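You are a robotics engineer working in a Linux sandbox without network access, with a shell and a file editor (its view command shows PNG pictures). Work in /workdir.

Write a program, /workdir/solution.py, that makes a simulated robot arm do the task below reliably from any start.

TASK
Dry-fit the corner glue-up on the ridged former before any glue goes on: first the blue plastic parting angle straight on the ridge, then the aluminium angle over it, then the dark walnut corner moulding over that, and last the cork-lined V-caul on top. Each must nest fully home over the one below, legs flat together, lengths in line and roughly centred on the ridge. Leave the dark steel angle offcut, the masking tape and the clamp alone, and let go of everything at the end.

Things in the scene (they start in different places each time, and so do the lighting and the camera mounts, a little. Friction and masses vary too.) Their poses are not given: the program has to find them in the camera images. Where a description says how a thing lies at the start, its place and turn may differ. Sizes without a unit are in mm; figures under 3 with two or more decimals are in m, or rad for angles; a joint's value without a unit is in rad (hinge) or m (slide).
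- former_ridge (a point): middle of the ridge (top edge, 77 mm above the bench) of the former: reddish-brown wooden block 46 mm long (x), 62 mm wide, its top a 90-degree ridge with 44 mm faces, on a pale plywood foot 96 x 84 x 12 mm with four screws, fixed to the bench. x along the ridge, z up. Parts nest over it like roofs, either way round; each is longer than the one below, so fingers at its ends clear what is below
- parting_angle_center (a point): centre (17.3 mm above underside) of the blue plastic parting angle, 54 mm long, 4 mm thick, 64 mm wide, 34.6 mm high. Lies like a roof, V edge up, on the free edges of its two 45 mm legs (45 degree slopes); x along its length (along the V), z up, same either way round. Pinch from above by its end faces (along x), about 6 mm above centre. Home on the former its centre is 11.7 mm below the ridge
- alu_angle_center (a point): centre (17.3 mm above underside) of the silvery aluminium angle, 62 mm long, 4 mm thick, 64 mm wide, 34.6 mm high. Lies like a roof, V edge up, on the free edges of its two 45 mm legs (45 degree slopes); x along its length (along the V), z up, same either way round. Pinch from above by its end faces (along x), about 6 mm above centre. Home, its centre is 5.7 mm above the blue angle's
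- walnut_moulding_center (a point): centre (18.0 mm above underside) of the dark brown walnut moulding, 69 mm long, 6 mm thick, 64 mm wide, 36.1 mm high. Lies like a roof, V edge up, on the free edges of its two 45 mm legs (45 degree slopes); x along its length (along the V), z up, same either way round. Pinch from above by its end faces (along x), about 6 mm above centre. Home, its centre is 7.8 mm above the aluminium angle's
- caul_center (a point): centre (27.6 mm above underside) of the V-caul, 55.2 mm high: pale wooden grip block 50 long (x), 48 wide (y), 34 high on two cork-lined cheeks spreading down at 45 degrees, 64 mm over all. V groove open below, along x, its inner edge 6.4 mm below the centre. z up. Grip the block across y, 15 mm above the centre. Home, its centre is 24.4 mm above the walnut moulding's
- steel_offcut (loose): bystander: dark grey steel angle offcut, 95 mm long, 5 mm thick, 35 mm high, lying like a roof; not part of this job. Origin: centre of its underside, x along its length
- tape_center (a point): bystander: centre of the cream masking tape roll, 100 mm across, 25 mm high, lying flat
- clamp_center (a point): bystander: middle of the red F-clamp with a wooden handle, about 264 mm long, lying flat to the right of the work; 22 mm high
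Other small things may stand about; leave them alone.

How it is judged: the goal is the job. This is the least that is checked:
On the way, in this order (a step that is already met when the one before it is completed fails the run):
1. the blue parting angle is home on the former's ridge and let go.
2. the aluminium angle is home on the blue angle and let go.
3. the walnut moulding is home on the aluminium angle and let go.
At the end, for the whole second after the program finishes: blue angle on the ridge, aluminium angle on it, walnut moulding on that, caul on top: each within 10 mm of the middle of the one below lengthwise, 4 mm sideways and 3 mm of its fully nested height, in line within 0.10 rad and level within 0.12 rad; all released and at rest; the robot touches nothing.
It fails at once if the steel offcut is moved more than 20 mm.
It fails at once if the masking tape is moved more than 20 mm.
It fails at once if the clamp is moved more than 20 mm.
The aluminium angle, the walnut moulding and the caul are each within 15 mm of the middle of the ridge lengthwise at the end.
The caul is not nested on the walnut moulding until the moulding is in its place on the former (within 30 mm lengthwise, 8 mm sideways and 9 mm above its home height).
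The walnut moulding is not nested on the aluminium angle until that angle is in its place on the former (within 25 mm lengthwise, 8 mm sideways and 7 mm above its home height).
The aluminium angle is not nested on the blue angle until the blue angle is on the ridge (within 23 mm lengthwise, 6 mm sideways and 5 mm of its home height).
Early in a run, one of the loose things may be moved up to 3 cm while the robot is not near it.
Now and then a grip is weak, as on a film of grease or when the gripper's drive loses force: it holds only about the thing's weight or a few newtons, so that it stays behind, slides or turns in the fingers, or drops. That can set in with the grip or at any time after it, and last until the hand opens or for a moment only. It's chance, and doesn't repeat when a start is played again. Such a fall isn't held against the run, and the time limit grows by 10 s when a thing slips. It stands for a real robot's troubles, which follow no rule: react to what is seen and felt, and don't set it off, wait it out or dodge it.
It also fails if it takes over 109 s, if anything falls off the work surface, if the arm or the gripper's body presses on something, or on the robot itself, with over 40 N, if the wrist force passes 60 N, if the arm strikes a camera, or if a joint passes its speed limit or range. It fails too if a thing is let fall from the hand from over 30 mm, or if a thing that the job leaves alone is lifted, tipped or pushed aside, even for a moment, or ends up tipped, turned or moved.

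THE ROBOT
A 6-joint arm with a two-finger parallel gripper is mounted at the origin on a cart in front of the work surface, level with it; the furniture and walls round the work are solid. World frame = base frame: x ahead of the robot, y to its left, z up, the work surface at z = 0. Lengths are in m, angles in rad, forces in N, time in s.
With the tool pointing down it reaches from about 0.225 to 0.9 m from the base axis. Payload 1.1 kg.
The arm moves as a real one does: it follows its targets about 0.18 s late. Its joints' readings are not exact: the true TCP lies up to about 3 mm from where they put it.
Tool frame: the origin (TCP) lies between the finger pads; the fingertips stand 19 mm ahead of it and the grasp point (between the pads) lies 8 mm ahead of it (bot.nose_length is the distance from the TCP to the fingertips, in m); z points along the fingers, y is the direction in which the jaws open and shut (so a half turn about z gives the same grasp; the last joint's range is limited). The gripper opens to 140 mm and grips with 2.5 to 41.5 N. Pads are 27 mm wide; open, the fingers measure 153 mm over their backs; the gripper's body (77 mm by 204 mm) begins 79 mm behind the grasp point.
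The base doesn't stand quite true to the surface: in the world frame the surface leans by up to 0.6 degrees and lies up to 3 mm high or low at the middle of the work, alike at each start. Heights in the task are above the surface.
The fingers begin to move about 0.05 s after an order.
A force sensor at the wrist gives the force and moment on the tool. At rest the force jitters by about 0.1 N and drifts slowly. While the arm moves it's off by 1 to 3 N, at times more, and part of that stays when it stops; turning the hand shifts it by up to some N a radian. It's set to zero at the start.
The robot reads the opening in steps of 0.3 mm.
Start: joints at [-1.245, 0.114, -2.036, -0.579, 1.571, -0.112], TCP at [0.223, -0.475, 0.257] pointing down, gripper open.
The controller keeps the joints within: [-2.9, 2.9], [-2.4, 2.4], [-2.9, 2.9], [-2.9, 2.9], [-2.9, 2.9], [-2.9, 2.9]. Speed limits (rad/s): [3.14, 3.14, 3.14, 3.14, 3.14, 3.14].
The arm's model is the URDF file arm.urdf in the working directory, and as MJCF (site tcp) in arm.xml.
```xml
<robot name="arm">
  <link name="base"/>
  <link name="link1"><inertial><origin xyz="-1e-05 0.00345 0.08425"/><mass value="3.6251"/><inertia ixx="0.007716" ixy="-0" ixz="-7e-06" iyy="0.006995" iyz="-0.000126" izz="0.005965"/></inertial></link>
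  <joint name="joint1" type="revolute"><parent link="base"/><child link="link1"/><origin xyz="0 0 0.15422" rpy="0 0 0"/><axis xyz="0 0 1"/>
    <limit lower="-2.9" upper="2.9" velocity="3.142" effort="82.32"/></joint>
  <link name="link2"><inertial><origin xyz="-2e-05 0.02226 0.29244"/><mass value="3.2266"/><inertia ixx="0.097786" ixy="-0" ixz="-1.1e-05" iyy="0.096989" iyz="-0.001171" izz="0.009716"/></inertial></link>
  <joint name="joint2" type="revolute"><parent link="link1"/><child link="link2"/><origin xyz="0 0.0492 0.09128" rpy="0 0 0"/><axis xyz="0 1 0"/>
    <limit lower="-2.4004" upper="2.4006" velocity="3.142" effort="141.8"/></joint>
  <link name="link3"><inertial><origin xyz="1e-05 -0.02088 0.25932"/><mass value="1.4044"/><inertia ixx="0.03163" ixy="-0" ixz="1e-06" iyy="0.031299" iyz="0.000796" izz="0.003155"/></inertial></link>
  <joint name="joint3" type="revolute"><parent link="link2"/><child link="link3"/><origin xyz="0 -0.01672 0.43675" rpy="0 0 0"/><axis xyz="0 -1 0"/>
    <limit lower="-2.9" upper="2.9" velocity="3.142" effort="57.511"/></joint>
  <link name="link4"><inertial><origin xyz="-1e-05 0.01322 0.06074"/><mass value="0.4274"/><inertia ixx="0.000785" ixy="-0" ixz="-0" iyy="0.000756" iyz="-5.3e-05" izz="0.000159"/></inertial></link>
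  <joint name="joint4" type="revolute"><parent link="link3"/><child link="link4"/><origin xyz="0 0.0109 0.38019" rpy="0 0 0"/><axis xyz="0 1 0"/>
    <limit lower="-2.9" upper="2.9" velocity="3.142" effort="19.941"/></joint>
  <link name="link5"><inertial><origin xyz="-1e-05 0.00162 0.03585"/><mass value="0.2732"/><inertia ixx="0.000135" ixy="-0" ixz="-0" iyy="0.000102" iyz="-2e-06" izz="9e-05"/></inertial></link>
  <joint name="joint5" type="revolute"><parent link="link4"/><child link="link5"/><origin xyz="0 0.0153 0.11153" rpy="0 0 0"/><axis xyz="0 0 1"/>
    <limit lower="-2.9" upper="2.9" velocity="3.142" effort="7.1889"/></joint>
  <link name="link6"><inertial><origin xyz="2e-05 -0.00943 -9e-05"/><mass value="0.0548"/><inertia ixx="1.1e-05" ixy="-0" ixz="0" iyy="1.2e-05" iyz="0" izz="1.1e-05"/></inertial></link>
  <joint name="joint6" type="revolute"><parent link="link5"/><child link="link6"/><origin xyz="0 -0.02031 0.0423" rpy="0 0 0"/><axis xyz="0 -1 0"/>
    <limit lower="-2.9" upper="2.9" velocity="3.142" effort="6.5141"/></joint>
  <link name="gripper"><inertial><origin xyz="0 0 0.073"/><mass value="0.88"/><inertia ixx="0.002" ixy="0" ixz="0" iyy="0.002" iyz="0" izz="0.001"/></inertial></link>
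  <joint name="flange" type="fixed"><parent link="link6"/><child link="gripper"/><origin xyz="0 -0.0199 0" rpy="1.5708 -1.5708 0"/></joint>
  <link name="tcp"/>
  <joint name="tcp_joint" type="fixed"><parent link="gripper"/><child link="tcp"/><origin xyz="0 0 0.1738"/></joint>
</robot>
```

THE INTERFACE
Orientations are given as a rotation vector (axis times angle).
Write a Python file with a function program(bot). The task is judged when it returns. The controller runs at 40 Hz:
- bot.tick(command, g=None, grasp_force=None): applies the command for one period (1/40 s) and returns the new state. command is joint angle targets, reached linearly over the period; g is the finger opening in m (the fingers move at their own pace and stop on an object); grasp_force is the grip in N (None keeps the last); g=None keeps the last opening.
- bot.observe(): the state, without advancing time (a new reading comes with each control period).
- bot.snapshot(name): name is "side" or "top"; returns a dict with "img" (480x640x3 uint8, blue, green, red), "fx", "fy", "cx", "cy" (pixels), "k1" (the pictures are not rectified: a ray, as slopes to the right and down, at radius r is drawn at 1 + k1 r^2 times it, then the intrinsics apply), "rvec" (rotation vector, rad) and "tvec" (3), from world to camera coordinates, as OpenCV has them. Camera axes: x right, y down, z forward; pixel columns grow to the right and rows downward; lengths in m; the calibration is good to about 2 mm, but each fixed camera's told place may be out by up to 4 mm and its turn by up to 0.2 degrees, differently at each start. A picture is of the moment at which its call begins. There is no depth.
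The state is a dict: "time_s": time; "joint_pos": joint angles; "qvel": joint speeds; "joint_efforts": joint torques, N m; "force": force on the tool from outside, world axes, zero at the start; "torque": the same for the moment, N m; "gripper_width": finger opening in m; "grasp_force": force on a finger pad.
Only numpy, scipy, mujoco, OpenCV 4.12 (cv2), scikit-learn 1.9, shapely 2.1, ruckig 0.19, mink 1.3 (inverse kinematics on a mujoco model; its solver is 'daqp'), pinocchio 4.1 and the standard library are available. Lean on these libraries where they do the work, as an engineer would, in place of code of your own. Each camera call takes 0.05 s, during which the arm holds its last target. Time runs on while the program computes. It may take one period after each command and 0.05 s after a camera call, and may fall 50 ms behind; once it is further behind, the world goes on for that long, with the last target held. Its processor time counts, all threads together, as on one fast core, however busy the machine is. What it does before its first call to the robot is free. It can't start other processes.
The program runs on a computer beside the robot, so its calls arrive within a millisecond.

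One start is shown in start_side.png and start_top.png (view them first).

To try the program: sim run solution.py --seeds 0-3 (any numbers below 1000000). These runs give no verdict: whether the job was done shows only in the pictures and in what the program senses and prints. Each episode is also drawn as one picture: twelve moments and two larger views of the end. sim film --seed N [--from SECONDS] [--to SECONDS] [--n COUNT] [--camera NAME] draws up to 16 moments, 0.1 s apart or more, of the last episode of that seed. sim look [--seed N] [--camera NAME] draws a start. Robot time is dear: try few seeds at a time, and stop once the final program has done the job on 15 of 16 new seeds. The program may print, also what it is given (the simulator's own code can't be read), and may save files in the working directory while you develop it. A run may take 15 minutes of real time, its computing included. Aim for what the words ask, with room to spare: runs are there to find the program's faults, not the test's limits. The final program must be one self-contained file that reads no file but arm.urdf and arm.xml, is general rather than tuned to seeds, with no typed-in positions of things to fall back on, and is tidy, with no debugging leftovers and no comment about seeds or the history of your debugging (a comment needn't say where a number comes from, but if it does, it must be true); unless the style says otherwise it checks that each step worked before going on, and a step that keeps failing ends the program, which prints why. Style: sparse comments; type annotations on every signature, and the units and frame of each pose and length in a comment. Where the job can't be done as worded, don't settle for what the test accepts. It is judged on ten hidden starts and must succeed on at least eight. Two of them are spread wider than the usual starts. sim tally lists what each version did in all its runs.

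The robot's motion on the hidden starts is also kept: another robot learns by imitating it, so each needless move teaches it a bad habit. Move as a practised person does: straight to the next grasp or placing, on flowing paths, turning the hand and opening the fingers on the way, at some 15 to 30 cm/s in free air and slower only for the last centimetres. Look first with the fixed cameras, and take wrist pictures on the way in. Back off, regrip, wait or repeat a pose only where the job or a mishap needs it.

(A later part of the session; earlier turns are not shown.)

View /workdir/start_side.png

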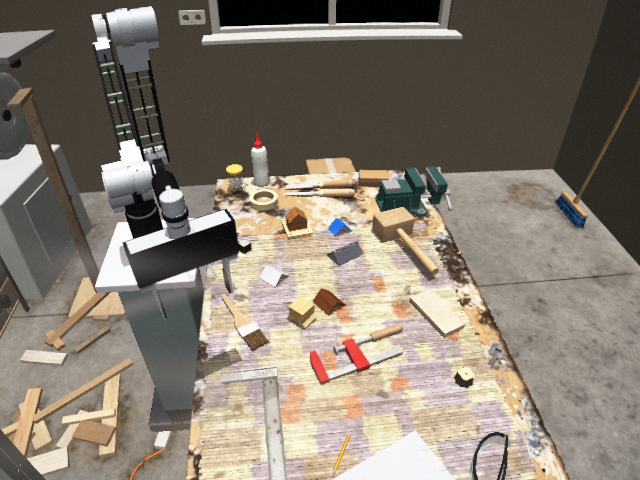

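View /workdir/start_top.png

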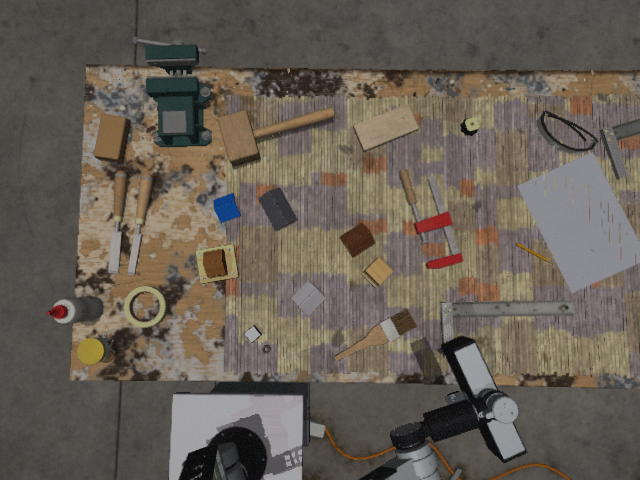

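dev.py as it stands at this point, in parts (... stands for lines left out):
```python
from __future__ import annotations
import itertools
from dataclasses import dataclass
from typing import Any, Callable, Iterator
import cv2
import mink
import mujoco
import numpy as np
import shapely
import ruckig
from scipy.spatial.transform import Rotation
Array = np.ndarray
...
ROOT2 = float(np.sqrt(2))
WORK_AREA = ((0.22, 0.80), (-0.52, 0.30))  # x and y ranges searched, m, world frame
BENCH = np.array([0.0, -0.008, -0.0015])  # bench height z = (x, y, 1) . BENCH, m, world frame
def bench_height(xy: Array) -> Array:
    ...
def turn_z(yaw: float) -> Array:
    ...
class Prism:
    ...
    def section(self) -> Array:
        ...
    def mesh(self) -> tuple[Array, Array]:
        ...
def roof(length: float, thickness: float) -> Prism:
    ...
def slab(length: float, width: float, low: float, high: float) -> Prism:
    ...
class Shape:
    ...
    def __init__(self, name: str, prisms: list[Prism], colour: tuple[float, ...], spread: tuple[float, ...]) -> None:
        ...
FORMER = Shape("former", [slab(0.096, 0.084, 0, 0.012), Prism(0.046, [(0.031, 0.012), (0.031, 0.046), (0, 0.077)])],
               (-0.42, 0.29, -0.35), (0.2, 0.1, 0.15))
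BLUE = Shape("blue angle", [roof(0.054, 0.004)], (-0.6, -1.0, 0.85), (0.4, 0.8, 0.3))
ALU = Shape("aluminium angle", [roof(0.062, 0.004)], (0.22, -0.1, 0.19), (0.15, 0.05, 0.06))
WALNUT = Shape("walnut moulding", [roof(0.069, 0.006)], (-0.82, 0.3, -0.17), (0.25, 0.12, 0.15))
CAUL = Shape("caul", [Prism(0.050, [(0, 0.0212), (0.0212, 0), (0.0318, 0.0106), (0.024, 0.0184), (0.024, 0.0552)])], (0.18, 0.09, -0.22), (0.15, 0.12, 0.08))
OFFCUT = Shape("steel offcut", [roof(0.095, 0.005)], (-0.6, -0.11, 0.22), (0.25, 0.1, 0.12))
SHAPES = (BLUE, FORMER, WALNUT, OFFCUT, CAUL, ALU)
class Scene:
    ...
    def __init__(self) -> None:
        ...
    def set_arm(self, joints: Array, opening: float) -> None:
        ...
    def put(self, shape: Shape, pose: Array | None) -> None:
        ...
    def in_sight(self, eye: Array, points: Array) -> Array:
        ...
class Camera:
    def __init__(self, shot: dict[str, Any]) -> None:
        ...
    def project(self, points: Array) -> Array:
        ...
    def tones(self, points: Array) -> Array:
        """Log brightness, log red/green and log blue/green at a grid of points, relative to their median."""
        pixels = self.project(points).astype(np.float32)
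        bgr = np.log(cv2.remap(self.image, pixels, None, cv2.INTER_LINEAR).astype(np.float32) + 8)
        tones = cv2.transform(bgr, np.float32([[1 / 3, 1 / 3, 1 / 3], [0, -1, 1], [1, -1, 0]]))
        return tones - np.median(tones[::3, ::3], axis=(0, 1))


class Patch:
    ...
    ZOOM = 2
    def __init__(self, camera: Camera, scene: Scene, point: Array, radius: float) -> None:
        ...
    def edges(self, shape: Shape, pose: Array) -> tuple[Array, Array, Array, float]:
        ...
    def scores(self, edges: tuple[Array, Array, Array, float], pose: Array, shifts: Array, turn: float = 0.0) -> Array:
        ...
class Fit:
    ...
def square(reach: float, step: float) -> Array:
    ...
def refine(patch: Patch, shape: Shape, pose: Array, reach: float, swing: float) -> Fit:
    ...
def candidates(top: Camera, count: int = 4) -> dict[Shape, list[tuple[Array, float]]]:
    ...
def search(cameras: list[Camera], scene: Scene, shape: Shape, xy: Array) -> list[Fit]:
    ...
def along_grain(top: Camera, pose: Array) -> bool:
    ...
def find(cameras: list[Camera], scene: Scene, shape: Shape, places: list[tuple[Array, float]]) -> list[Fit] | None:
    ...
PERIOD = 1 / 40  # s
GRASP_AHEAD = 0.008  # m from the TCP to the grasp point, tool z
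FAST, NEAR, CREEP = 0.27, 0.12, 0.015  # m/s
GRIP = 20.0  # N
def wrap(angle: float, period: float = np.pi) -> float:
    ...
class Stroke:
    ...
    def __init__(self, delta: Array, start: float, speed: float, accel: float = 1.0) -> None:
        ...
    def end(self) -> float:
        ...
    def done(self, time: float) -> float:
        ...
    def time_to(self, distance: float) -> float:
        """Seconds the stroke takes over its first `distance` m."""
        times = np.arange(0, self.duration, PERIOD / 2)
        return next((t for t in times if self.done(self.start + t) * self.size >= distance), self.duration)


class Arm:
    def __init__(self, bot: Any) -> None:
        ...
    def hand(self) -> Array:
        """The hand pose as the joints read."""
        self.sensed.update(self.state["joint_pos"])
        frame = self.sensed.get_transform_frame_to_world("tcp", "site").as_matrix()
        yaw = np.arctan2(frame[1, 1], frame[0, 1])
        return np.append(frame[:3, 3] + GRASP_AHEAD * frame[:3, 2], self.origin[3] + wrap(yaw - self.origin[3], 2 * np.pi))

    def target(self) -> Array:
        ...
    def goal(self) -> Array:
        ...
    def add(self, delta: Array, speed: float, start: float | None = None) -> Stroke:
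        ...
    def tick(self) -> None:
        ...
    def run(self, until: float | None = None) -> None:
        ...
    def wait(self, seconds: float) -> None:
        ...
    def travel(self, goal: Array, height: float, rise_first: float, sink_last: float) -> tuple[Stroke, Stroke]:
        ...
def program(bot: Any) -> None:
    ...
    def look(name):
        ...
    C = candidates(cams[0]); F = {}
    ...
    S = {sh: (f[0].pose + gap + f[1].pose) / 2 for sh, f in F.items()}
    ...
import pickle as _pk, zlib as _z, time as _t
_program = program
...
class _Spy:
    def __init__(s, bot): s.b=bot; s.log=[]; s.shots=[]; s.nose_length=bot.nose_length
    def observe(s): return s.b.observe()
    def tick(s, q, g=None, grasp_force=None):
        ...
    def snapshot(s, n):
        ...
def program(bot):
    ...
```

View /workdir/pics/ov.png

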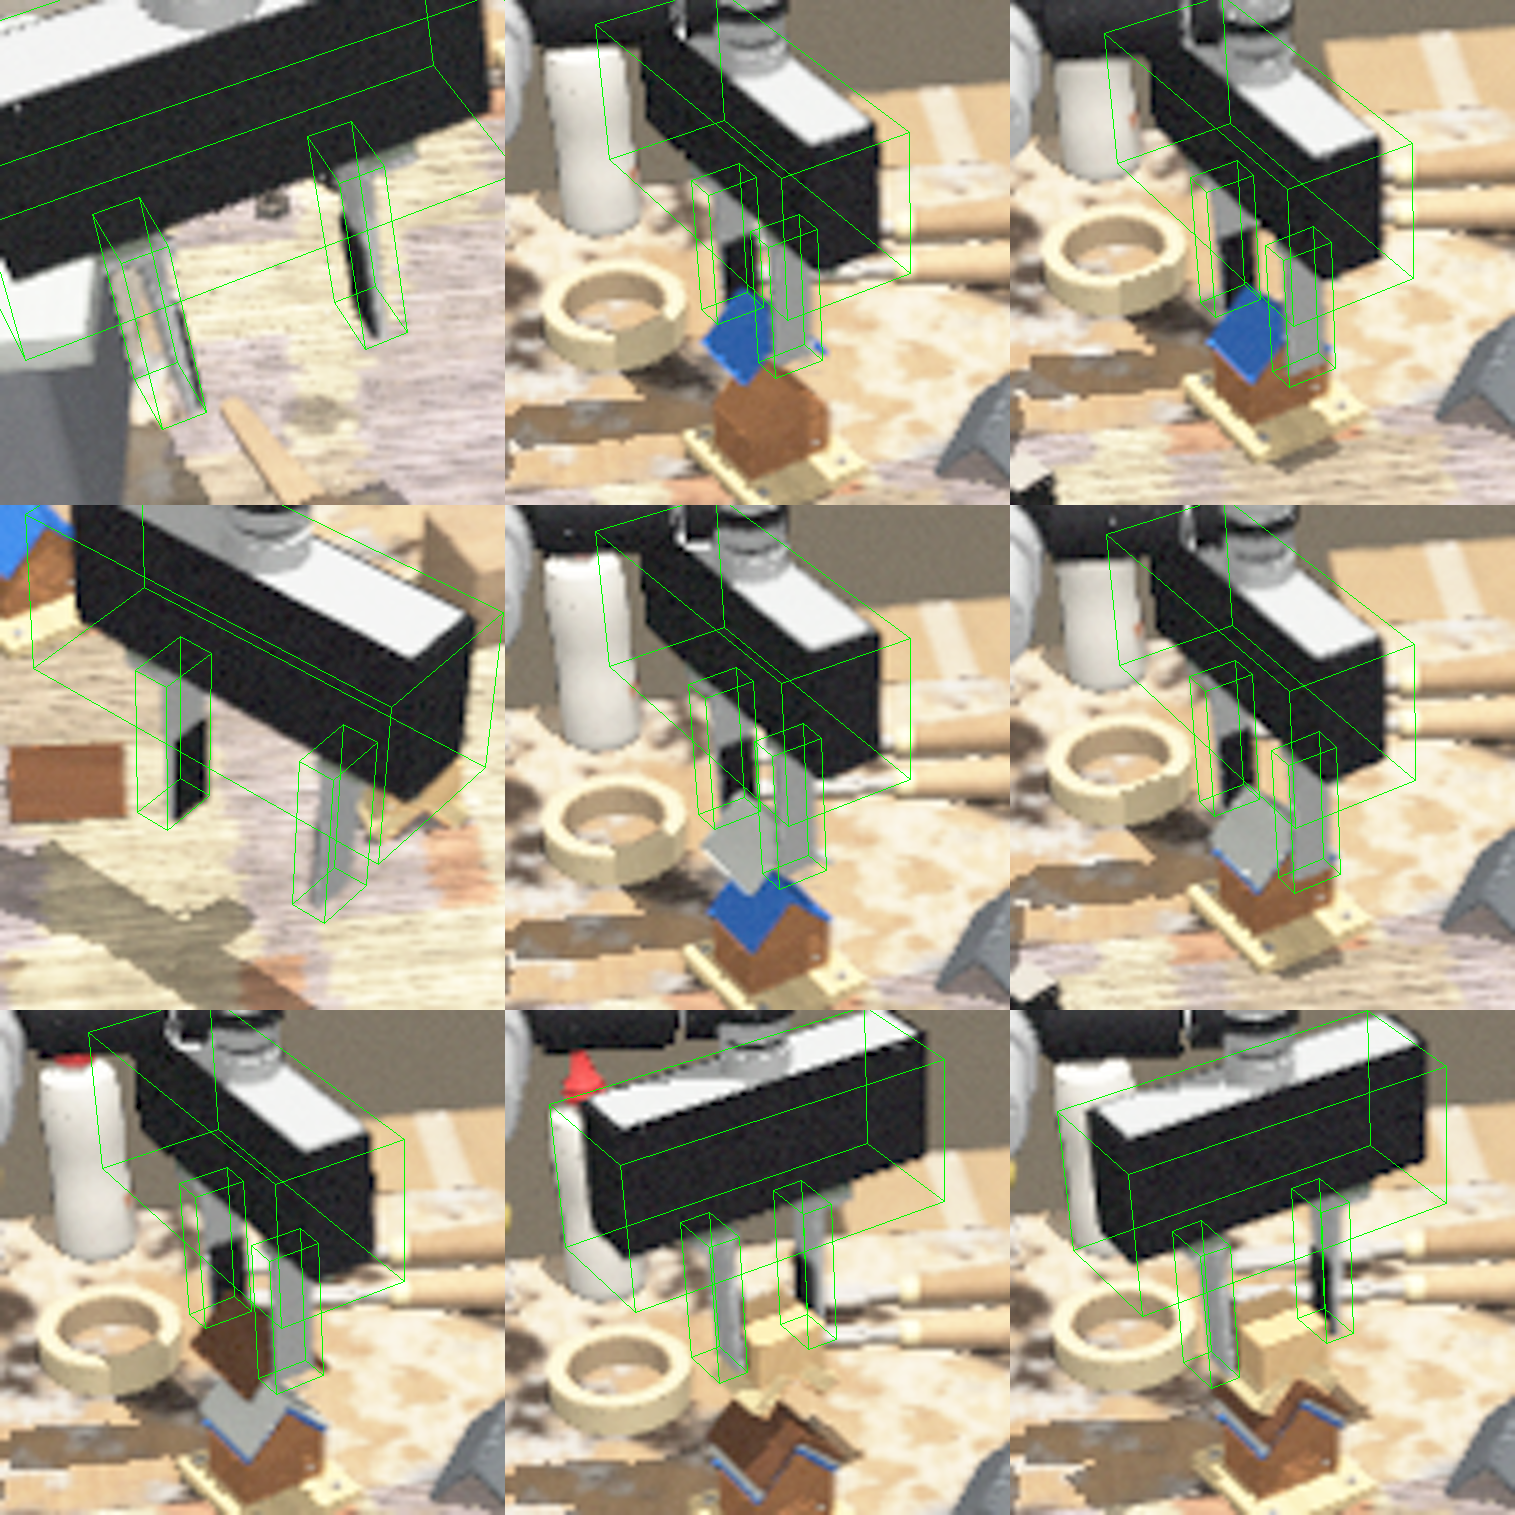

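```bash
cd /workdir; cat > solution.py <<'E'
"""Dry-fit the corner glue-up: blue angle, aluminium angle, walnut moulding and caul, nested on the former.

Things are found by fitting their edges in both fixed cameras. Each part is seen again in the hand just over
the stack, which cancels the camera and arm errors, and is then lowered until it is felt to seat.

Lengths are in m and angles in rad, in the world frame, unless a comment says otherwise.
A thing's pose is (x, y, z, yaw) of the middle of its underside, yaw along its length.
A hand pose is (x, y, z, yaw) of the grasp point with the tool down, yaw along the jaws' travel.
"""
from __future__ import annotations

from dataclasses import dataclass
from typing import Any, Callable, NamedTuple

import cv2
import mink
import mujoco
import numpy as np
import ruckig
import shapely
from scipy.spatial.transform import Rotation

Array = np.ndarray

WORK_AREA = ((0.22, 0.82), (-0.56, 0.32))  # x and y ranges searched, m, world frame
BENCH_PLANE = np.array([0.0, -0.008, -0.0015])  # bench z = (x, y, 1) . this, m, world frame; measured by stereo


class StepFailed(Exception):
    """A step cannot be completed; the message says why."""


def bench_height(xy: Array) -> Array:
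    return xy[..., :2] @ BENCH_PLANE[:2] + BENCH_PLANE[2]


def turn_z(yaw: float) -> Array:
    c, s = np.cos(yaw), np.sin(yaw)
    return np.array([[c, -s, 0], [s, c, 0], [0, 0, 1]])


def wrap(angle: float, period: float = np.pi) -> float:
    return (angle + period / 2) % period - period / 2


def square(reach: float, step: float) -> Array:
    """Level shifts on a square grid, m."""
    line = np.arange(-round(reach / step), round(reach / step) + 1) * step
    return np.stack(np.meshgrid(line, line, 0.0, indexing="ij"), -1).reshape(-1, 3)


# ---------------------------------------------------------------- shapes

@dataclass
class Prism:
    length: float  # m, along the thing's x
    half: list[tuple[float, float]]  # (y >= 0, z) half section from the bottom up, m, thing's frame

    def section(self) -> Array:
        return np.array(self.half + [(-y, z) for y, z in self.half[::-1] if y > 0])

    def mesh(self) -> tuple[Array, Array]:
        """Corners (m, thing's frame) and triangles."""
        section = self.section()
        n, index = len(section), {tuple(p): i for i, p in enumerate(section)}
        cap = shapely.orient_polygons(shapely.constrained_delaunay_triangles(shapely.Polygon(section)))
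        front = np.array([[index[p] for p in triangle.exterior.coords[:3]] for triangle in cap.geoms])
        walls = [face for i, j in enumerate(np.roll(range(n), -1)) for face in ((i, i + n, j + n), (i, j + n, j))]
        corners = np.vstack([np.insert(section, 0, x * self.length / 2, axis=1) for x in (1, -1)])
        return corners, np.vstack([front, front[:, ::-1] + n, walls])


def roof(length: float, thickness: float) -> Prism:
    """An angle with 45 mm legs, V edge up; sizes in m."""
    leg, t = 0.045 / np.sqrt(2), thickness / np.sqrt(2)
    return Prism(length, [(0, leg - t), (leg - t, 0), (leg, t), (0, leg + t)])


class Shape:
    """A thing's colour (as Camera.tones) and its edges as points with tangents and face normals, m, own frame."""

    def __init__(self, name: str, prisms: list[Prism], colour: tuple[float, ...], spread: tuple[float, ...]) -> None:
        self.name, self.prisms = name, prisms
        self.colour, self.spread = np.float32(colour), np.float32(spread)
        self.height = max(z for prism in prisms for _, z in prism.half)
        rows = []
        for prism in prisms:
            a = np.insert(prism.section(), 0, 0, axis=1)
            b, end = np.roll(a, -1, axis=0), np.array([prism.length / 2, 0, 0])
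            out = np.cross(b - a, end)
            for i in range(len(a)):
                for p, q, other in ((a[i] - end, a[i] + end, out[i - 1]), (a[i] + end, b[i] + end, end),
                                    (a[i] - end, b[i] - end, -end)):
                    size = np.linalg.norm(q - p)
                    count = round(size / 0.005) if size > 0.008 else 0
                    rows += [(p + (q - p) * (k + 0.5) / count, (q - p) / size, out[i], other) for k in range(count)]
        self.points, self.tangents, *self.normals = np.array(rows).transpose(1, 0, 2)


FORMER = Shape("former", [Prism(0.096, [(0.042, 0), (0.042, 0.012)]),
                          Prism(0.046, [(0.031, 0.012), (0.031, 0.046), (0, 0.077)])],
               (-0.42, 0.29, -0.35), (0.2, 0.1, 0.15))
BLUE = Shape("blue angle", [roof(0.054, 0.004)], (-0.6, -1.0, 0.85), (0.4, 0.8, 0.3))
ALU = Shape("aluminium angle", [roof(0.062, 0.004)], (0.22, -0.1, 0.19), (0.15, 0.05, 0.06))
WALNUT = Shape("walnut moulding", [roof(0.069, 0.006)], (-0.82, 0.3, -0.17), (0.25, 0.12, 0.15))
CAUL = Shape("caul", [Prism(0.050, [(0, 0.0212), (0.0212, 0), (0.0318, 0.0106), (0.024, 0.0184), (0.024, 0.0552)])],
             (0.18, 0.09, -0.22), (0.15, 0.12, 0.08))
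OFFCUT = Shape("steel offcut", [roof(0.095, 0.005)], (-0.6, -0.11, 0.22), (0.25, 0.1, 0.12))
SHAPES = (BLUE, FORMER, WALNUT, OFFCUT, CAUL, ALU)  # plainest to see first


class Part(NamedTuple):
    shape: Shape
    width: float  # m between the pads
    grip_height: float  # m from the underside up to the grasp point
    jaw_turn: float  # rad from the part's length to the jaws' travel

    @property
    def groove(self) -> float:
        """Height of the V's inner edge above the underside, m."""
        return self.shape.prisms[0].half[0][1]


PARTS = (Part(BLUE, 0.054, 0.0233, 0.0), Part(ALU, 0.062, 0.0233, 0.0),
         Part(WALNUT, 0.069, 0.024, 0.0), Part(CAUL, 0.048, 0.0426, np.pi / 2))


class Scene:
    """The arm and the things found so far, as a MuJoCo model for lines of sight."""

    def __init__(self) -> None:
        spec, kind = mujoco.MjSpec.from_file("arm.xml"), mujoco.mjtGeom
        # rough covers of the arm: m, each link's frame
        for link, reach, radius in (("link2", 0.44, 0.07), ("link3", 0.38, 0.06), ("link4", 0.15, 0.045)):
            spec.body(link).add_geom(type=kind.mjGEOM_CAPSULE, fromto=[0, 0, 0, 0, 0, reach], size=[radius, 0, 0])
        hand = spec.body("gripper")
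        hand.add_geom(type=kind.mjGEOM_CAPSULE, fromto=[0, 0, -0.04, 0, 0, 0.02], size=[0.035, 0, 0])
        hand.add_geom(type=kind.mjGEOM_BOX, pos=[0, 0, 0.055], size=[0.032, 0.1, 0.04])
        for name in ("left", "right"):
            hand.add_geom(name=name, type=kind.mjGEOM_BOX, pos=[0, 0.07, 0.146], size=[0.017, 0.005, 0.05])
        for shape in SHAPES:
            body = spec.worldbody.add_body(name=shape.name, mocap=True, pos=[0, 0, -1])
            for k, prism in enumerate(shape.prisms):
                corners, faces = prism.mesh()
                spec.add_mesh(name=f"{shape.name} {k}", uservert=corners.ravel(), userface=faces.ravel())
                body.add_geom(type=kind.mjGEOM_MESH, meshname=f"{shape.name} {k}")
        self.model = spec.compile()
        self.data = mujoco.MjData(self.model)

    def set_arm(self, joints: Array, opening: float) -> None:
        self.data.qpos[:] = joints
        for name, side in (("left", 1), ("right", -1)):
            self.model.geom(name).pos[1] = side * (opening / 2 + 0.005)

    def put(self, shape: Shape, pose: Array | None) -> None:
        """Show a shape at a pose, or with None take it out of sight."""
        pose = np.array([0, 0, -1.0, 0]) if pose is None else pose
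        k = self.model.body(shape.name).mocapid[0]
        self.data.mocap_pos[k] = pose[:3]
        self.data.mocap_quat[k] = np.cos(pose[3] / 2), 0, 0, np.sin(pose[3] / 2)

    def in_sight(self, eye: Array, points: Array) -> Array:
        mujoco.mj_kinematics(self.model, self.data)
        rays = points - eye
        reach = np.linalg.norm(rays, axis=1)
        hit, distance = np.zeros(len(rays), np.int32), np.zeros(len(rays))
        mujoco.mj_multiRay(self.model, self.data, eye, (rays / reach[:, None]).ravel(), None, True, -1,
                           hit, distance, None, len(rays), 10.0)
        return (hit < 0) | (distance > reach - 0.001)


# ---------------------------------------------------------------- vision

class Camera:
    """One picture and its calibration."""

    def __init__(self, shot: dict[str, Any]) -> None:
        self.image, self.k1 = shot["img"], shot["k1"]
        self.rotation = Rotation.from_rotvec(shot["rvec"]).as_matrix()
        self.eye = -self.rotation.T @ shot["tvec"]  # m, world frame
        self.focal, self.centre = np.array([shot["fx"], shot["fy"]]), np.array([shot["cx"], shot["cy"]])  # pixels

    def project(self, points: Array) -> Array:
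        local = (points - self.eye) @ self.rotation.T
        slope = local[..., :2] / local[..., 2:]
        return slope * (1 + self.k1 * (slope ** 2).sum(-1, keepdims=True)) * self.focal + self.centre

    def sample(self, grid: Array) -> Array:
        return np.float32(cv2.remap(self.image, np.float32(self.project(grid)), None, cv2.INTER_LINEAR))

    def tones(self, grid: Array) -> Array:
        """Log brightness, log red/green and log blue/green at a grid of points, relative to their median."""
        tones = cv2.transform(np.log(self.sample(grid) + 8), np.float32([[1 / 3] * 3, [0, -1, 1], [1, -1, 0]]))
        return tones - np.median(tones[::3, ::3], axis=(0, 1))


class Edges(NamedTuple):
    offsets: Array  # edge points in sight, from the thing's origin: m, world axes
    normals: Array  # cosine and sine of twice each one's normal angle in the picture
    weights: Array
    share: float  # of the edges facing the camera, the share that nothing hides


class Fit(NamedTuple):
    pose: Array  # m and rad, world frame as the camera has it
    score: float  # edge agreement: about 0.3 on the bare bench, above 0.5 on the thing


class Patch:
    """The colour edges of a picture round a shape's pose, for fitting that shape up to `reach` m away."""

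    ZOOM = 2

    def __init__(self, camera: Camera, scene: Scene, shape: Shape, pose: Array, reach: float) -> None:
        self.camera, self.scene, self.shape = camera, scene, shape
        point = pose[:3] + (0, 0, shape.height / 2)
        half = int((0.075 + reach) * camera.focal[0] / np.linalg.norm(point - camera.eye))
        middle = np.round(camera.project(point))
        self.corner = middle - half - 0.5
        crop = cv2.getRectSubPix(camera.image, (2 * half + 1, 2 * half + 1), tuple(middle))
        lab = cv2.cvtColor(crop, cv2.COLOR_BGR2LAB) * np.float32([0.4, 1, 1])
        lab = cv2.resize(lab, None, fx=self.ZOOM, fy=self.ZOOM, interpolation=cv2.INTER_CUBIC)
        lab = cv2.GaussianBlur(lab, (0, 0), 0.8)
        gx, gy = (cv2.Sobel(lab, cv2.CV_32F, *order, scale=self.ZOOM / 8) for order in ((1, 0), (0, 1)))
        self.tensor = cv2.merge([(gx * gx - gy * gy).sum(-1), (2 * gx * gy).sum(-1)])

    def edges(self, pose: Array) -> Edges:
        shape, camera, turn = self.shape, self.camera, turn_z(pose[3])
        gaze = (camera.eye - pose[:3]) @ turn - shape.points
        faces = sum((gaze * normal).sum(1) > 0 for normal in shape.normals)
        facing = np.flatnonzero(faces)
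        self.scene.put(shape, pose)
        kept = facing[self.scene.in_sight(camera.eye, pose[:3] + shape.points[facing] @ turn.T)]
        offsets = shape.points[kept] @ turn.T
        points = pose[:3] + offsets
        along = camera.project(points + 0.001 * shape.tangents[kept] @ turn.T) - camera.project(points)
        double = 2 * np.arctan2(along[:, 0], -along[:, 1])
        weights = np.hypot(*along.T) * np.where(faces[kept] == 2, 0.4, 1.0)  # creases count less than the outline
        return Edges(offsets, np.float32([np.cos(double), np.sin(double)]), weights, len(kept) / len(facing))

    def scores(self, edges: Edges, pose: Array, shifts: Array, turn: float) -> Array:
        """Edge agreement for the pose turned by `turn` and moved by each of `shifts`."""
        if edges.share < 0.15:
            return np.zeros(len(shifts), np.float32)
        project = self.camera.project
        pixels = (project(pose[:3] + edges.offsets @ turn_z(turn).T) - self.corner) * self.ZOOM - 0.5
        moves = (project(pose[:3] + shifts) - project(pose[:3])) * self.ZOOM
        found = cv2.remap(self.tensor, np.float32(pixels) + np.float32(moves)[:, None], None, cv2.INTER_LINEAR)
        strength = np.sqrt(np.maximum(found[..., 0] * edges.normals[0] + found[..., 1] * edges.normals[1], 0))
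        return strength / (strength + 6) @ np.float32(edges.weights / edges.weights.sum())

    def refine(self, pose: Array, reach: float, swing: float) -> Fit:
        """The best pose within `reach` m and `swing` rad of the given one, at the same height."""
        for step, yaw_step in ((0.0015, 0.05), (0.0005, 0.02), (0.0002, 0.007)):
            edges, shifts = self.edges(pose), square(reach, step)
            turns = np.arange(-round(swing / yaw_step), round(swing / yaw_step) + 1) * yaw_step
            table = np.array([self.scores(edges, pose, shifts, turn) for turn in turns])
            i, j = np.unravel_index(table.argmax(), table.shape)
            pose = pose + np.append(shifts[j], turns[i])
            reach, swing = step, yaw_step if swing else 0.0
        return Fit(pose, float(table.max()))


def candidates(top: Camera, shape: Shape, taken: list[Array]) -> list[tuple[Array, float]]:
    """The places (x, y) whose colour best suits a shape, away from those taken, each with its misfit."""
    grid = np.stack(np.meshgrid(*(np.arange(*span, 0.003) for span in WORK_AREA), indexing="ij"), -1)
    tones = top.tones(np.dstack([grid, bench_height(grid) + 0.8 * shape.height]))
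    error = np.minimum((((tones - shape.colour) / shape.spread) ** 2).sum(-1), 16)
    misfit = cv2.GaussianBlur(cv2.blur(error, (13, 13)), (0, 0), 2.0)
    for xy in taken:
        misfit[np.linalg.norm(grid - xy[:2], axis=-1) < 0.05] = 99
    places = []
    for _ in range(6):
        least, _, (col, row), _ = cv2.minMaxLoc(misfit)
        places.append((grid[row, col], least))
        cv2.circle(misfit, (col, row), 12, 99.0, -1)
    return places


def search(top: Camera, side: Camera, scene: Scene, shape: Shape, spot: Array) -> tuple[Fit, Fit]:
    """Fit a shape standing near a point, at any yaw, in each of the two pictures."""
    above, aside = (Patch(camera, scene, shape, spot, 0.02) for camera in (top, side))
    shifts, slack = square(0.018, 0.002), np.ones((9, 9), np.uint8)  # the cameras disagree by some mm
    best, best_total = np.append(spot, 0.0), 0.0
    for yaw in np.arange(0, np.pi, np.pi / 8):
        pose = np.append(spot, yaw)
        edges_above, edges_aside = above.edges(pose), aside.edges(pose)
        for turn in (-np.pi / 24, 0.0, np.pi / 24):
            total = cv2.dilate(aside.scores(edges_aside, pose, shifts, turn).reshape(19, 19), slack).ravel()
            total += above.scores(edges_above, pose, shifts, turn)
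            if total.max() > best_total:
                best, best_total = pose + np.append(shifts[total.argmax()], turn), total.max()
    fit = above.refine(best, 0.003, 0.1)
    if shape is CAUL and not along_grain(top, fit.pose):
        fit = above.refine(fit.pose + (0, 0, 0, np.pi / 2), 0.003, 0.05)
    return fit, aside.refine(fit.pose, 0.018, 0.0)


def along_grain(top: Camera, pose: Array) -> bool:
    """Whether the grain on the caul's nearly square top runs along this pose's x, as it should."""
    face = top.sample((square(0.016, 0.002) @ turn_z(pose[3]).T + pose[:3] + (0, 0, CAUL.height)).reshape(17, 17, 3))
    across, along = (np.diff(face.mean(axis), axis=0).var(0).sum() for axis in (0, 1))
    return bool(across > along)


def find(top: Camera, side: Camera, scene: Scene, shape: Shape, taken: list[Array],
         support: Callable[[Array], float]) -> tuple[Fit, Fit] | None:
    """A shape's fits in both pictures, if it is seen; `support` gives the height it would stand at over (x, y)."""
    best, best_merit = None, 0.40
    for xy, misfit in candidates(top, shape, taken):
        fits = search(top, side, scene, shape, np.append(xy, support(xy)))
        low, high = sorted(fit.score for fit in fits)
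        merit = 0.8 * low + 0.2 * high - 0.025 * misfit
        if merit > best_merit:
            best, best_merit = fits, merit
        if best_merit > 0.52:
            break
    scene.put(shape, best[1].pose if best else None)
    return best


# ---------------------------------------------------------------- arm

PERIOD = 1 / 40  # s
LAG = 0.18  # s by which the arm follows its targets
GRASP_AHEAD = 0.008  # m from the TCP to the grasp point, tool z
FAST, SINK, ENTER, CREEP = 0.27, 0.2, 0.035, 0.012  # m/s
TURN_RADIUS = 0.17  # m of travel that take as long as 1 rad of turning the hand
GRIP = 20.0  # N
UP = np.array([0, 0, 1.0, 0])


class Stroke:
    """A straight jerk-limited change of the hand pose; strokes that overlap in time add up to a curve."""

    def __init__(self, delta: Array, speed: float, accel: float = 1.0, start: float = 0.0) -> None:
        self.delta, self.start = delta, start
        self.size = max(float(np.linalg.norm(delta[:3])), abs(delta[3]) * TURN_RADIUS, 1e-6)  # m
        request, self.path = ruckig.InputParameter(1), ruckig.Trajectory(1)
        request.target_position = [self.size]
        request.max_velocity, request.max_acceleration, request.max_jerk = [speed], [accel], [8.0]
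        ruckig.Ruckig(1).calculate(request, self.path)

    @property
    def end(self) -> float:
        return self.start + self.path.duration

    def covered(self, seconds: float) -> float:
        return self.path.at_time(min(max(seconds, 0.0), self.path.duration))[0][0]

    def time_to(self, distance: float) -> float:
        """Seconds the stroke takes over its first `distance` m."""
        times = np.arange(0, self.path.duration, PERIOD / 2)
        return next((t for t in times if self.covered(t) >= distance), self.path.duration)


class Arm:
    def __init__(self, bot: Any) -> None:
        model = mujoco.MjModel.from_xml_path("arm.xml")
        self.solver, self.sensed = mink.Configuration(model), mink.Configuration(model)
        self.task = mink.FrameTask("tcp", "site", position_cost=1.0, orientation_cost=0.3)
        self.bot, self.state = bot, bot.observe()
        self.solver.update(self.state["joint_pos"])
        self.opening = self.state["gripper_width"]  # m, as ordered
        self.clock = 0.0  # s along the strokes
        self.strokes: list[Stroke] = []
        self.origin = np.zeros(4)  # hand pose that the strokes add to
        self.origin = self.hand()

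    def hand(self) -> Array:
        """The hand pose as the joints read."""
        self.sensed.update(self.state["joint_pos"])
        frame = self.sensed.get_transform_frame_to_world("tcp", "site").as_matrix()
        turned = wrap(np.arctan2(frame[1, 1], frame[0, 1]) - self.origin[3], 2 * np.pi)
        return np.append(frame[:3, 3] + GRASP_AHEAD * frame[:3, 2], self.origin[3] + turned)

    def target(self) -> Array:
        return self.origin + sum(s.delta * s.covered(self.clock - s.start) / s.size for s in self.strokes)

    def goal(self) -> Array:
        return self.origin + sum(s.delta for s in self.strokes)

    def nearest(self, pose: Array) -> Array:
        """The same grasp, with the half turn that is least work and within the last joint's range."""
        now = self.target()
        swing = np.arctan2(pose[1], pose[0]) - np.arctan2(now[1], now[0])
        turns = wrap(pose[3] - now[3]) + np.pi * np.arange(-1, 2)
        wrist = np.abs(self.solver.q[5] + swing - turns)
        cost = np.abs(turns) + 0.3 * wrist + 10 * (wrist > 2.6)
        return np.append(pose[:3], now[3] + turns[cost.argmin()])

    def add(self, stroke: Stroke, start: float = 0.0) -> Stroke:
        stroke.start = max(start, self.clock)
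        self.strokes.append(stroke)
        return stroke

    def travel(self, goal: Array, height: float, rise_first: float) -> Stroke:
        """Rise to `height` and, once `rise_first` m up, cross to above `goal`."""
        delta = goal - self.goal()
        up = self.add(Stroke(UP * (height - self.goal()[2]), FAST))
        return self.add(Stroke(delta * (1, 1, 0, 1), FAST), up.start + up.time_to(rise_first))

    def halt(self, at: Array | None = None) -> None:
        self.origin, self.strokes = self.target() if at is None else at, []

    def tick(self) -> None:
        self.clock += PERIOD
        self.origin = self.origin + sum(s.delta for s in self.strokes if s.end <= self.clock)
        self.strokes = [s for s in self.strokes if s.end > self.clock]
        pose = self.target()
        down = mink.SO3.from_matrix(turn_z(pose[3]) @ np.array([[0, 1, 0], [1, 0, 0], [0, 0, -1.0]]))
        self.task.set_target(mink.SE3.from_rotation_and_translation(down, pose[:3] + (0, 0, GRASP_AHEAD)))
        for _ in range(2):
            self.solver.integrate_inplace(mink.solve_ik(self.solver, [self.task], 1.0, "daqp", damping=1e-8), 1.0)
        self.state = self.bot.tick(self.solver.q, self.opening, GRIP)

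    def run(self, until: float, stop: Callable[[], bool] = lambda: False) -> bool:
        """Play the strokes up to a clock time; False if `stop` came true first."""
        while self.clock < until:
            self.tick()
            if stop():
                return False
        return True

    def finish(self, settle: float = 0.0, stop: Callable[[], bool] = lambda: False) -> bool:
        return self.run(max([self.clock] + [s.end for s in self.strokes]) + settle, stop)

    def snapshot(self, name: str) -> Camera:
        """Take a picture, stepping ahead before and after it so that a moving arm keeps its pace."""
        moving = bool(self.strokes)
        if moving:
            self.clock += PERIOD
            self.tick()
        self.state = self.bot.observe()
        shot = self.bot.snapshot(name)
        self.clock += PERIOD * moving
        return Camera(shot)


# ---------------------------------------------------------------- job

TRIES = 5
HOVER = 0.024  # m above home at which a part is lined up, the fingertips still clear of the ridge below
VIEW_RADIUS, VIEW_HEIGHT = 0.28, 0.2  # m from the base axis and above the bench: the hand is out of both views


class Mishap(Exception):
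    """The part is not where it should be, and has to be looked for and taken again."""


@dataclass
class Hold:
    """A part in the hand."""
    part: Part
    width: float  # m, as read
    rise: float  # m from the part's underside up to the grasp point
    jaw_turn: float  # rad from the part's length to the jaws' travel
    mean: Array  # m: the side camera's bias (x, y, world frame) and the part's offset across the jaws (hand frame)
    cov: Array  # m^2


def across_jaws(hand: Array) -> Array:
    return np.array([-np.sin(hand[3]), np.cos(hand[3])])


class Job:
    """Things' poses are kept as the side camera has them; less `bias`, they are where the arm finds them."""

    def __init__(self, bot: Any) -> None:
        self.scene, self.arm = Scene(), Arm(bot)
        self.poses: dict[Shape, Array] = {}
        self.scores: dict[Shape, float] = {}  # side-view score of each thing where it was found
        self.gap = np.zeros(4)  # pose in the side view less that in the top view
        self.bias, self.bias_cov = np.zeros(4), np.eye(2) * 0.0035 ** 2
        self.apex = FORMER.height  # m from the bench to the top of the stack

    def look(self, name: str) -> Camera:
        camera = self.arm.snapshot(name)
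        self.scene.set_arm(self.arm.state["joint_pos"], self.arm.state["gripper_width"])
        return camera

    def note(self, shape: Shape, pose: Array) -> None:
        self.poses[shape] = pose
        self.scene.put(shape, pose)

    def home(self, part: Part) -> Array:
        return self.poses[FORMER] + UP * (self.apex - part.groove)

    def on_stack(self, xy: Array) -> bool:
        return bool(np.linalg.norm(xy[:2] - self.poses[FORMER][:2]) < 0.04)

    def survey(self) -> None:
        for _ in range(3):
            top, side = self.look("top"), self.look("side")
            fits: dict[Shape, tuple[Fit, Fit]] = {}
            for shape in SHAPES:
                if found := find(top, side, self.scene, shape, [f[0].pose for f in fits.values()], bench_height):
                    fits[shape] = found
            missing = [shape.name for shape in SHAPES if shape not in fits and shape is not OFFCUT]
            if not missing:
                break
        else:
            raise StepFailed(f"cannot see the {' or the '.join(missing)}")
        gaps = {shape: aside.pose - above.pose for shape, (above, aside) in fits.items()}
        self.gap = (np.median(list(gaps.values()), axis=0) + gaps[FORMER]) / 2
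        self.bias = 0.6 * self.gap  # the top camera is the truer one
        for shape, (above, aside) in fits.items():
            self.note(shape, above.pose + (self.gap if shape is FORMER else (self.gap + gaps[shape]) / 2))
            self.scores[shape] = aside.score

    def track(self, shape: Shape) -> bool:
        """Check in the side view that a thing on the bench is still there, following it if it has been shifted."""
        pose = self.poses[shape]
        patch = Patch(self.look("side"), self.scene, shape, pose, 0.04)
        fit = patch.refine(pose, 0.003, 0.05)
        if fit.score > 0.9 * self.scores[shape] and np.linalg.norm(fit.pose[:2] - pose[:2]) < 0.003:
            return True
        fit = patch.refine(pose, 0.036, 0.25)
        seen = fit.score > max(0.8 * self.scores[shape], 0.48)
        self.note(shape, fit.pose if seen else pose)
        return seen

    def relocate(self, part: Part) -> None:
        """Draw the hand back out of the cameras' way and find a part again, on the bench or on the stack."""
        arm, shape = self.arm, part.shape
        taken = [p for other, p in self.poses.items() if other is not shape and not self.on_stack(p)]
        for bearing in (np.arctan2(arm.goal()[1], arm.goal()[0]), -1.2, -0.6):
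            spot = np.append(turn_z(bearing) @ (VIEW_RADIUS, 0, 0), arm.goal()[3])
            arm.travel(arm.nearest(spot), VIEW_HEIGHT, max(self.clear_height() - arm.goal()[2], 0))
            arm.finish(LAG)
            fits = find(self.look("top"), self.look("side"), self.scene, shape, taken,
                        lambda xy: self.home(part)[2] if self.on_stack(xy) else bench_height(xy))
            if fits:
                self.note(shape, fits[0].pose + self.gap)
                self.scores[shape] = fits[1].score
                return
        raise StepFailed(f"cannot find the {shape.name} lying V edge up")

    def is_home(self, part: Part) -> bool:
        error = self.poses[part.shape] - self.home(part)
        along, sideways, _ = error[:3] @ turn_z(self.home(part)[3])
        return abs(along) < 0.006 and abs(sideways) < 0.0025 and abs(wrap(error[3])) < 0.06

    def clear_height(self) -> float:
        """Height of the grasp point at which empty fingers pass over the stack and everything else, m."""
        return self.poses[FORMER][2] + self.apex + 0.04

    def grasp_pose(self, part: Part) -> Array:
        pose = self.poses[part.shape]
        if self.on_stack(pose) and part.shape is not CAUL:
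            pose = self.home(part) + UP * 0.002  # closing over the ridge's middle centres the part
        return self.arm.nearest(pose - self.bias + (0, 0, part.grip_height, part.jaw_turn))

    def pick(self, part: Part) -> Hold:
        arm, shape = self.arm, part.shape
        grasp, stacked = self.grasp_pose(part), self.on_stack(self.poses[shape])
        margin = 0.03 if stacked else 0.006 + 1.5 * np.sqrt(self.bias_cov.diagonal().max())  # m at each pad
        near = np.linalg.norm((grasp - arm.goal())[:2]) < 0.02
        height = grasp[2] + 0.045 if near else max(self.clear_height() + 0.015, grasp[2] + 0.06)
        across = arm.travel(grasp, height, min(max(self.clear_height() - arm.goal()[2], 0), 0.03))
        arm.run(across.start + 0.1)
        arm.opening = part.width + 2 * margin
        down = Stroke(UP * (grasp[2] - height), SINK, 0.6)
        lead = down.time_to(down.size - 0.055)  # s of sinking that may overlap the crossing
        arm.run(across.end - lead - 2 * PERIOD)
        if not stacked and not self.track(shape):
            arm.halt()
            raise Mishap("it is no longer where it lay")
        shift = (self.grasp_pose(part) - grasp) * (1, 1, 0, 0) + (0, 0, 0, wrap(self.grasp_pose(part)[3] - grasp[3]))
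        arm.add(down, max(across.end, arm.add(Stroke(shift, FAST)).end) - lead)
        arm.run(down.start)
        rest = arm.state["force"][2]
        if not arm.finish(0.08, lambda: arm.state["force"][2] - rest > 10):
            arm.halt(arm.hand() + UP * 0.003)
            raise Mishap("the fingers met something on the way down")
        return self.close(part)

    def close(self, part: Part) -> Hold:
        arm, opening = self.arm, self.arm.opening
        for _ in range(3):
            arm.opening = part.width - 0.015
            arm.run(arm.clock + 0.7, lambda: arm.state["grasp_force"] > 0.8 * GRIP)
            arm.finish(0.075)
            width = arm.state["gripper_width"]
            if abs(width - part.width) > 0.003 or arm.state["grasp_force"] > 0.5 * GRIP:
                break
            print(f"{part.shape.name}: weak grip, closing again")
            arm.opening = opening
            arm.finish(0.25)
        if abs(width - part.width) > 0.003:
            arm.opening = opening
            arm.finish(0.3)
            raise Mishap(f"the fingers closed to {width * 1000:.0f} mm")
        by_ends = part.shape is CAUL and width > 0.0493  # the block is 2 mm longer than it is wide
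        hand, pose = arm.hand(), self.poses[part.shape]
        normal = across_jaws(hand)
        depends = np.vstack([np.eye(2), -normal])
        return Hold(part, width, hand[2] - pose[2], 0.0 if by_ends else part.jaw_turn,
                    np.append(self.bias[:2], normal @ (pose - self.bias - hand)[:2]),
                    depends @ self.bias_cov @ depends.T + np.diag([0.0006, 0.0006, 0.0018]) ** 2)

    def lost(self, hold: Hold) -> bool:
        return self.arm.state["gripper_width"] < hold.width - 0.005

    def seat_pose(self, hold: Hold) -> Array:
        """The hand pose that puts the held part home."""
        hand = self.arm.nearest(self.home(hold.part) + (0, 0, hold.rise, hold.jaw_turn))
        hand[:2] -= hold.mean[:2] + hold.mean[2] * across_jaws(hand)
        return hand

    def sight(self, hold: Hold) -> bool:
        """Update the hold from the side view (a Kalman step); False if the part is not seen about where expected."""
        camera, hand = self.look("side"), self.arm.hand()
        model = np.column_stack([np.eye(2), across_jaws(hand)])
        expected = hand + np.append(model @ hold.mean, (-hold.rise, -hold.jaw_turn))
        noise = np.diag([0.0007, 0.0012]) ** 2 * (4 if hold.part.shape is CAUL else 1)
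        spread = model @ hold.cov @ model.T + noise
        reach = 3 * np.sqrt(spread.diagonal().max())
        fit = Patch(camera, self.scene, hold.part.shape, expected, reach).refine(expected, reach, 0.0)
        surprise = (fit.pose - expected)[:2]
        #DBG print(' held', surprise * 1e3, '%.2f' % fit.score, 'chi %.1f' % (surprise @ np.linalg.solve(spread, surprise)), hold.mean * 1e3, hold.width)
        if fit.score < 0.45 or surprise @ np.linalg.solve(spread, surprise) > 14:
            return False
        gain = hold.cov @ model.T @ np.linalg.inv(spread)
        hold.mean, hold.cov = hold.mean + gain @ surprise, hold.cov - gain @ model @ hold.cov
        return True

    def carry(self, hold: Hold) -> None:
        """Bring the part to just over its home."""
        arm, hover = self.arm, self.seat_pose(hold) + UP * HOVER
        distance = np.linalg.norm((hover - arm.goal())[:2])
        height = hover[2] + (hold.part.groove - 0.004 if distance > 0.02 else 0.0)
        rise = height - arm.goal()[2]
        across = arm.travel(hover, height, rise - np.clip(0.4 * (distance - 0.09), 0.015, 0.055))
        down = Stroke(UP * (hover[2] - height), SINK, 0.6)
        arm.add(down, across.end - 0.2)
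        if not arm.finish(0.1, lambda: self.lost(hold)):
            arm.halt()
            raise Mishap("it slipped from the fingers")

    def press(self, hold: Hold, seat: Array) -> float:
        """Lower the part until it is felt to land; returns how far above `seat` that was, m."""
        arm, rest = self.arm, self.arm.state
        line_up = arm.add(Stroke((seat - arm.goal()) * (1, 1, 0, 1), SINK))
        drop = arm.goal()[2] - seat[2] + 0.003
        creep = arm.add(Stroke(UP * -drop, CREEP))
        span = max(drop - 0.006, 0.0)
        creep.delta = UP * 0
        enter = arm.add(Stroke(UP * -(span * (1 - CREEP / ENTER)), ENTER - CREEP))
        arm.add(Stroke(UP * (seat[2] - 0.003 - arm.goal()[2]), CREEP))
        arm.finish(LAG, lambda: arm.state["force"][2] - rest["force"][2] > 3 or self.lost(hold))
        self.push = arm.state["force"] - rest["force"], arm.state["torque"] - rest["torque"]
        hand = arm.hand()
        arm.halt(arm.target() + UP * (hand[2] - arm.target()[2] - 0.0003))
        return hand[2] - seat[2]

    def place(self, hold: Hold) -> bool:
        """Seat the part and let go; True if it was both felt and seen to be home."""
        arm, part = self.arm, hold.part
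        sighted = self.sight(hold)
        seat = self.seat_pose(hold)
        for _ in range(3):
            early = self.press(hold, seat)
            #DBG print(' touch %.1f' % (early * 1e3), self.push, arm.state['time_s'])
            if self.lost(hold):
                raise Mishap("it slipped from the fingers")
            force, torque = self.push
            jaws = turn_z(seat[3])[:, 0]
            lever = np.cross((0, 0, 1), torque + np.cross((0, 0, 0.182), force)) @ jaws / max(force[2], 1.0)
            if early < 0.011 or hold.jaw_turn:
                break
            print(f"{part.shape.name}: a finger landed on the ridge below, shifting along it")
            seat[:3] += 0.004 * np.sign(lever) * jaws
            arm.add(Stroke(UP * 0.006, SINK))
            arm.finish(LAG)
        else:
            raise StepFailed(f"the {part.shape.name} keeps landing {early * 1000:.0f} mm above its home")
        arm.finish(0.05)
        arm.opening = hold.width + 0.016
        arm.finish(0.25)
        home = self.home(part)
        fit = Patch(self.look("side"), self.scene, part.shape, home, 0.01).refine(home, 0.008, 0.0)
        #DBG print(' placed', (fit.pose - home)[:2] * 1e3, '%.2f' % fit.score)
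        self.note(part.shape, home)
        felt = -0.0028 < early < 0.0028
        if felt and sighted:
            self.bias[:2], self.bias_cov = hold.mean[:2], hold.cov[:2, :2]
        return felt and fit.score > 0.45 and np.linalg.norm((fit.pose - home)[:2]) < 0.005

    def fit(self, part: Part) -> None:
        trouble = ""
        for _ in range(TRIES):
            try:
                hold = self.pick(part)
                self.carry(hold)
                if self.place(hold):
                    return
                trouble = "it may not be fully home"
            except Mishap as mishap:
                trouble = str(mishap)
                self.arm.opening = part.width + 0.024
                self.arm.finish(0.3)
            print(f"{part.shape.name}: {trouble}, looking again")
            if self.on_stack(self.poses[part.shape]) or not self.track(part.shape):
                self.relocate(part)
                if self.is_home(part):
                    return
        raise StepFailed(f"the {part.shape.name} is not home after {TRIES} tries: {trouble}")

    def run(self) -> None:
        self.survey()
        for part in PARTS:
            self.fit(part)
            self.apex += part.shape.height - part.groove
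        self.arm.add(Stroke(UP * max(self.clear_height() - self.arm.goal()[2], 0.0), SINK))
        self.arm.finish(LAG)


def program(bot: Any) -> None:
    try:
        Job(bot).run()
        print("All four parts are home.")
    except StepFailed as failure:
        print(f"Stopped: {failure}.")
E
python - <<'E'
s=open('/workdir/solution.py').read()
a=s.index('        line_up = arm.add');b=s.index('        arm.finish(LAG, lambda: arm.state["force"][2] - rest')
s=s[:a]+'''        arm.add(Stroke((seat - arm.goal()) * (1, 1, 0, 1), SINK))
        brisk = max(arm.goal()[2] - seat[2] - 0.004, 0.0)  # m at ENTER speed; the rest, to 3 mm past home, at CREEP
        arm.add(Stroke(UP * -brisk * (1 - CREEP / ENTER), ENTER - CREEP))
        arm.add(Stroke(UP * (seat[2] - 0.003 - arm.goal()[2]), CREEP))
'''+s[b:]
open('/workdir/solution.py','w').write(s)
E
cat > mk.sh <<'E'
sed 's/#DBG //' solution.py | cat - tail.py > dev.py
E
sh mk.sh; sim run dev.py --seeds 4-7
```

```text
seed 4: ran (32.49 s, 0.34 s of it while the program computed)
  peaks (forces smoothed over 0.04 s; joint_speed as a share of its limit): {'wrist_N': 11.53, 'joint_speed': 0.38}
  printed:
     held [-1.2 -3.7] 0.81 chi 1.3 [ 1.74 -2.07 -0.59] 0.053658
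     touch 4.4 (array([ 0.24, -0.26,  3.22]), array([-0.07, -0.06,  0.02])) 7.4167
     placed [1.2 0.4] 0.83
    blue angle: it may not be fully home, looking again
     held [-0.5 -1.8] 0.61 chi 0.3 [ 1.74 -2.07 -0.43] 0.061787999999999996
     touch -0.0 (array([-3.35,  1.41,  5.24]), array([0.43, 0.59, 0.06])) 16.4917
     placed [-0.2  0.1] 0.67
     held [ 0.5 -2.2] 0.71 chi 1.4 [ 1.03 -3.52  0.08] 0.06883399999999999
     touch 0.5 (array([-3.73,  2.44,  6.98]), array([0.66, 0.81, 0.16])) 22.3167
     placed [0.5 1.7] 0.66
     held [-2.3 -4.7] 0.45 chi 4.8 [ 0.74 -4.34 -0.59] 0.049322
     touch 23.2 (array([-0.45,  0.97,  4.06]), array([0.26, 0.12, 0.  ])) 28.9167
    caul: a finger landed on the ridge below, shifting along it
     touch 23.0 (array([-1.08, -0.54,  5.32]), array([-0.  ,  0.23,  0.02])) 29.8167
    caul: a finger landed on the ridge below, shifting along it
     touch 22.8 (array([-1.37,  0.06,  5.93]), array([0.11, 0.24, 0.01])) 30.7167
    caul: a finger landed on the ridge below, shifting along it
    Stopped: the caul keeps landing 23 mm above its home.
    tag 555796904
seed 5: ran (28.02 s, 0.35 s of it while the program computed)
  peaks (forces smoothed over 0.04 s; joint_speed as a share of its limit): {'wrist_N': 21.15, 'joint_speed': 0.46}
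  printed:
     held [0.5 4.2] 0.81 chi 2.2 [-0.32  2.07 -0.68] 0.053658
     touch 2.3 (array([-4.21, -0.28,  7.22]), array([0.22, 0.93, 0.11])) 6.05
     placed [-1.8  0.2] 0.81
     held [-4.5  1.3] 0.68 chi 1.9 [-0.12  5.59 -0.36] 0.061787999999999996
     touch 2.6 (array([-2.33,  0.84,  4.3 ]), array([ 0.14,  0.63, -0.03])) 12.175
     placed [-1.3 -0.3] 0.67
     held [2.7 1.4] 0.72 chi 3.5 [-3.82  6.39 -0.49] 0.069105
     touch -2.7 (array([ 0.  , -0.53,  1.23]), array([-0.06, -0.01,  0.02])) 18.075
     placed [-2.7 -2.9] 0.65
     held [2.7 2. ] 0.67 chi 1.4 [-2.71  6.8  -0.21] 0.047966999999999996
     touch 1.5 (array([-3.99,  0.92,  7.33]), array([ 0.21,  0.92, -0.05])) 25.55
     placed [-0.8  1.4] 0.65
    All four parts are home.
    tag 4106601365
seed 6: ran (33.47 s, 0.35 s of it while the program computed)
  peaks (forces smoothed over 0.04 s; joint_speed as a share of its limit): {'wrist_N': 14.5, 'joint_speed': 0.4}
  printed:
     held [ 2.7 -0.3] 0.79 chi 1.7 [ 1.65  2.68 -0.5 ] 0.0542
     touch 3.7 (array([0.52, 0.43, 3.24]), array([ 0.22, -0.09, -0.02])) 7.0
     placed [-0.2 -0.5] 0.84
    blue angle: it may not be fully home, looking again
     held [1.3 0.5] 0.68 chi 0.1 [ 1.65  2.68 -0.4 ] 0.061787999999999996
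     touch 0.8 (array([-2.88,  0.83,  5.43]), array([0.26, 0.74, 0.1 ])) 16.125
     placed [-0.2 -0.9] 0.69
     held [ 0.8 -3.2] 0.71 chi 3.2 [ 2.28  3.35 -0.69] 0.069105
     touch 4.3 (array([-4.63,  1.3 ,  7.56]), array([ 0.23,  0.92, -0.01])) 22.25
     placed [-1.5 -4.7] 0.68
    walnut moulding: it may not be fully home, looking again
     held [ 2.  -3.7] 0.56 chi 1.0 [ 2.28  3.35 -0.11] 0.047966999999999996
     touch 1.5 (array([-3.  ,  0.22,  5.16]), array([0.18, 0.65, 0.07])) 31.0
     placed [ 0.2 -0.5] 0.60
    All four parts are home.
    tag 646288098
seed 7: ran (32.09 s, 0.37 s of it while the program computed)
  peaks (forces smoothed over 0.04 s; joint_speed as a share of its limit): {'wrist_N': 13.42, 'joint_speed': 0.4}
  printed:
     held [1.5 1.8] 0.79 chi 0.6 [-2.83 -0.15 -0.53] 0.053658
     touch 0.7 (array([-5.06,  2.36,  8.01]), array([0.61, 0.97, 0.11])) 6.8667
     placed [-0.2  0. ] 0.81
     held [ 1.2 -1.8] 0.62 chi 1.2 [-2.1   1.71 -0.63] 0.061787999999999996
     touch 4.1 (array([-2.98,  0.13,  4.28]), array([0.32, 0.81, 0.05])) 13.5417
     placed [-0.2  1.3] 0.71
    aluminium angle: it may not be fully home, looking again
     held [ 0.3 -0.5] 0.68 chi 0.1 [-2.1   1.71 -0.47] 0.06883399999999999
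     touch 1.3 (array([-5.1 ,  2.39,  7.12]), array([0.54, 0.98, 0.05])) 21.5917
     placed [ 0.  -5.4] 0.66
    walnut moulding: it may not be fully home, looking again
     held [1.3 2.3] 0.59 chi 0.7 [-2.09  1.5  -0.45] 0.048237999999999996
     touch 1.0 (array([-2.03,  1.25,  4.01]), array([ 0.24,  0.51, -0.05])) 29.6167
     placed [0.2 1.4] 0.59
    All four parts are home.
    tag 3377462867
seed 4 drawn, picture: /workdir/pics/film_19_4.png
seed 5 drawn, picture: /workdir/pics/film_19_5.png
seed 6 drawn, picture: /workdir/pics/film_19_6.png
seed 7 drawn, picture: /workdir/pics/film_19_7.png
4 run
```

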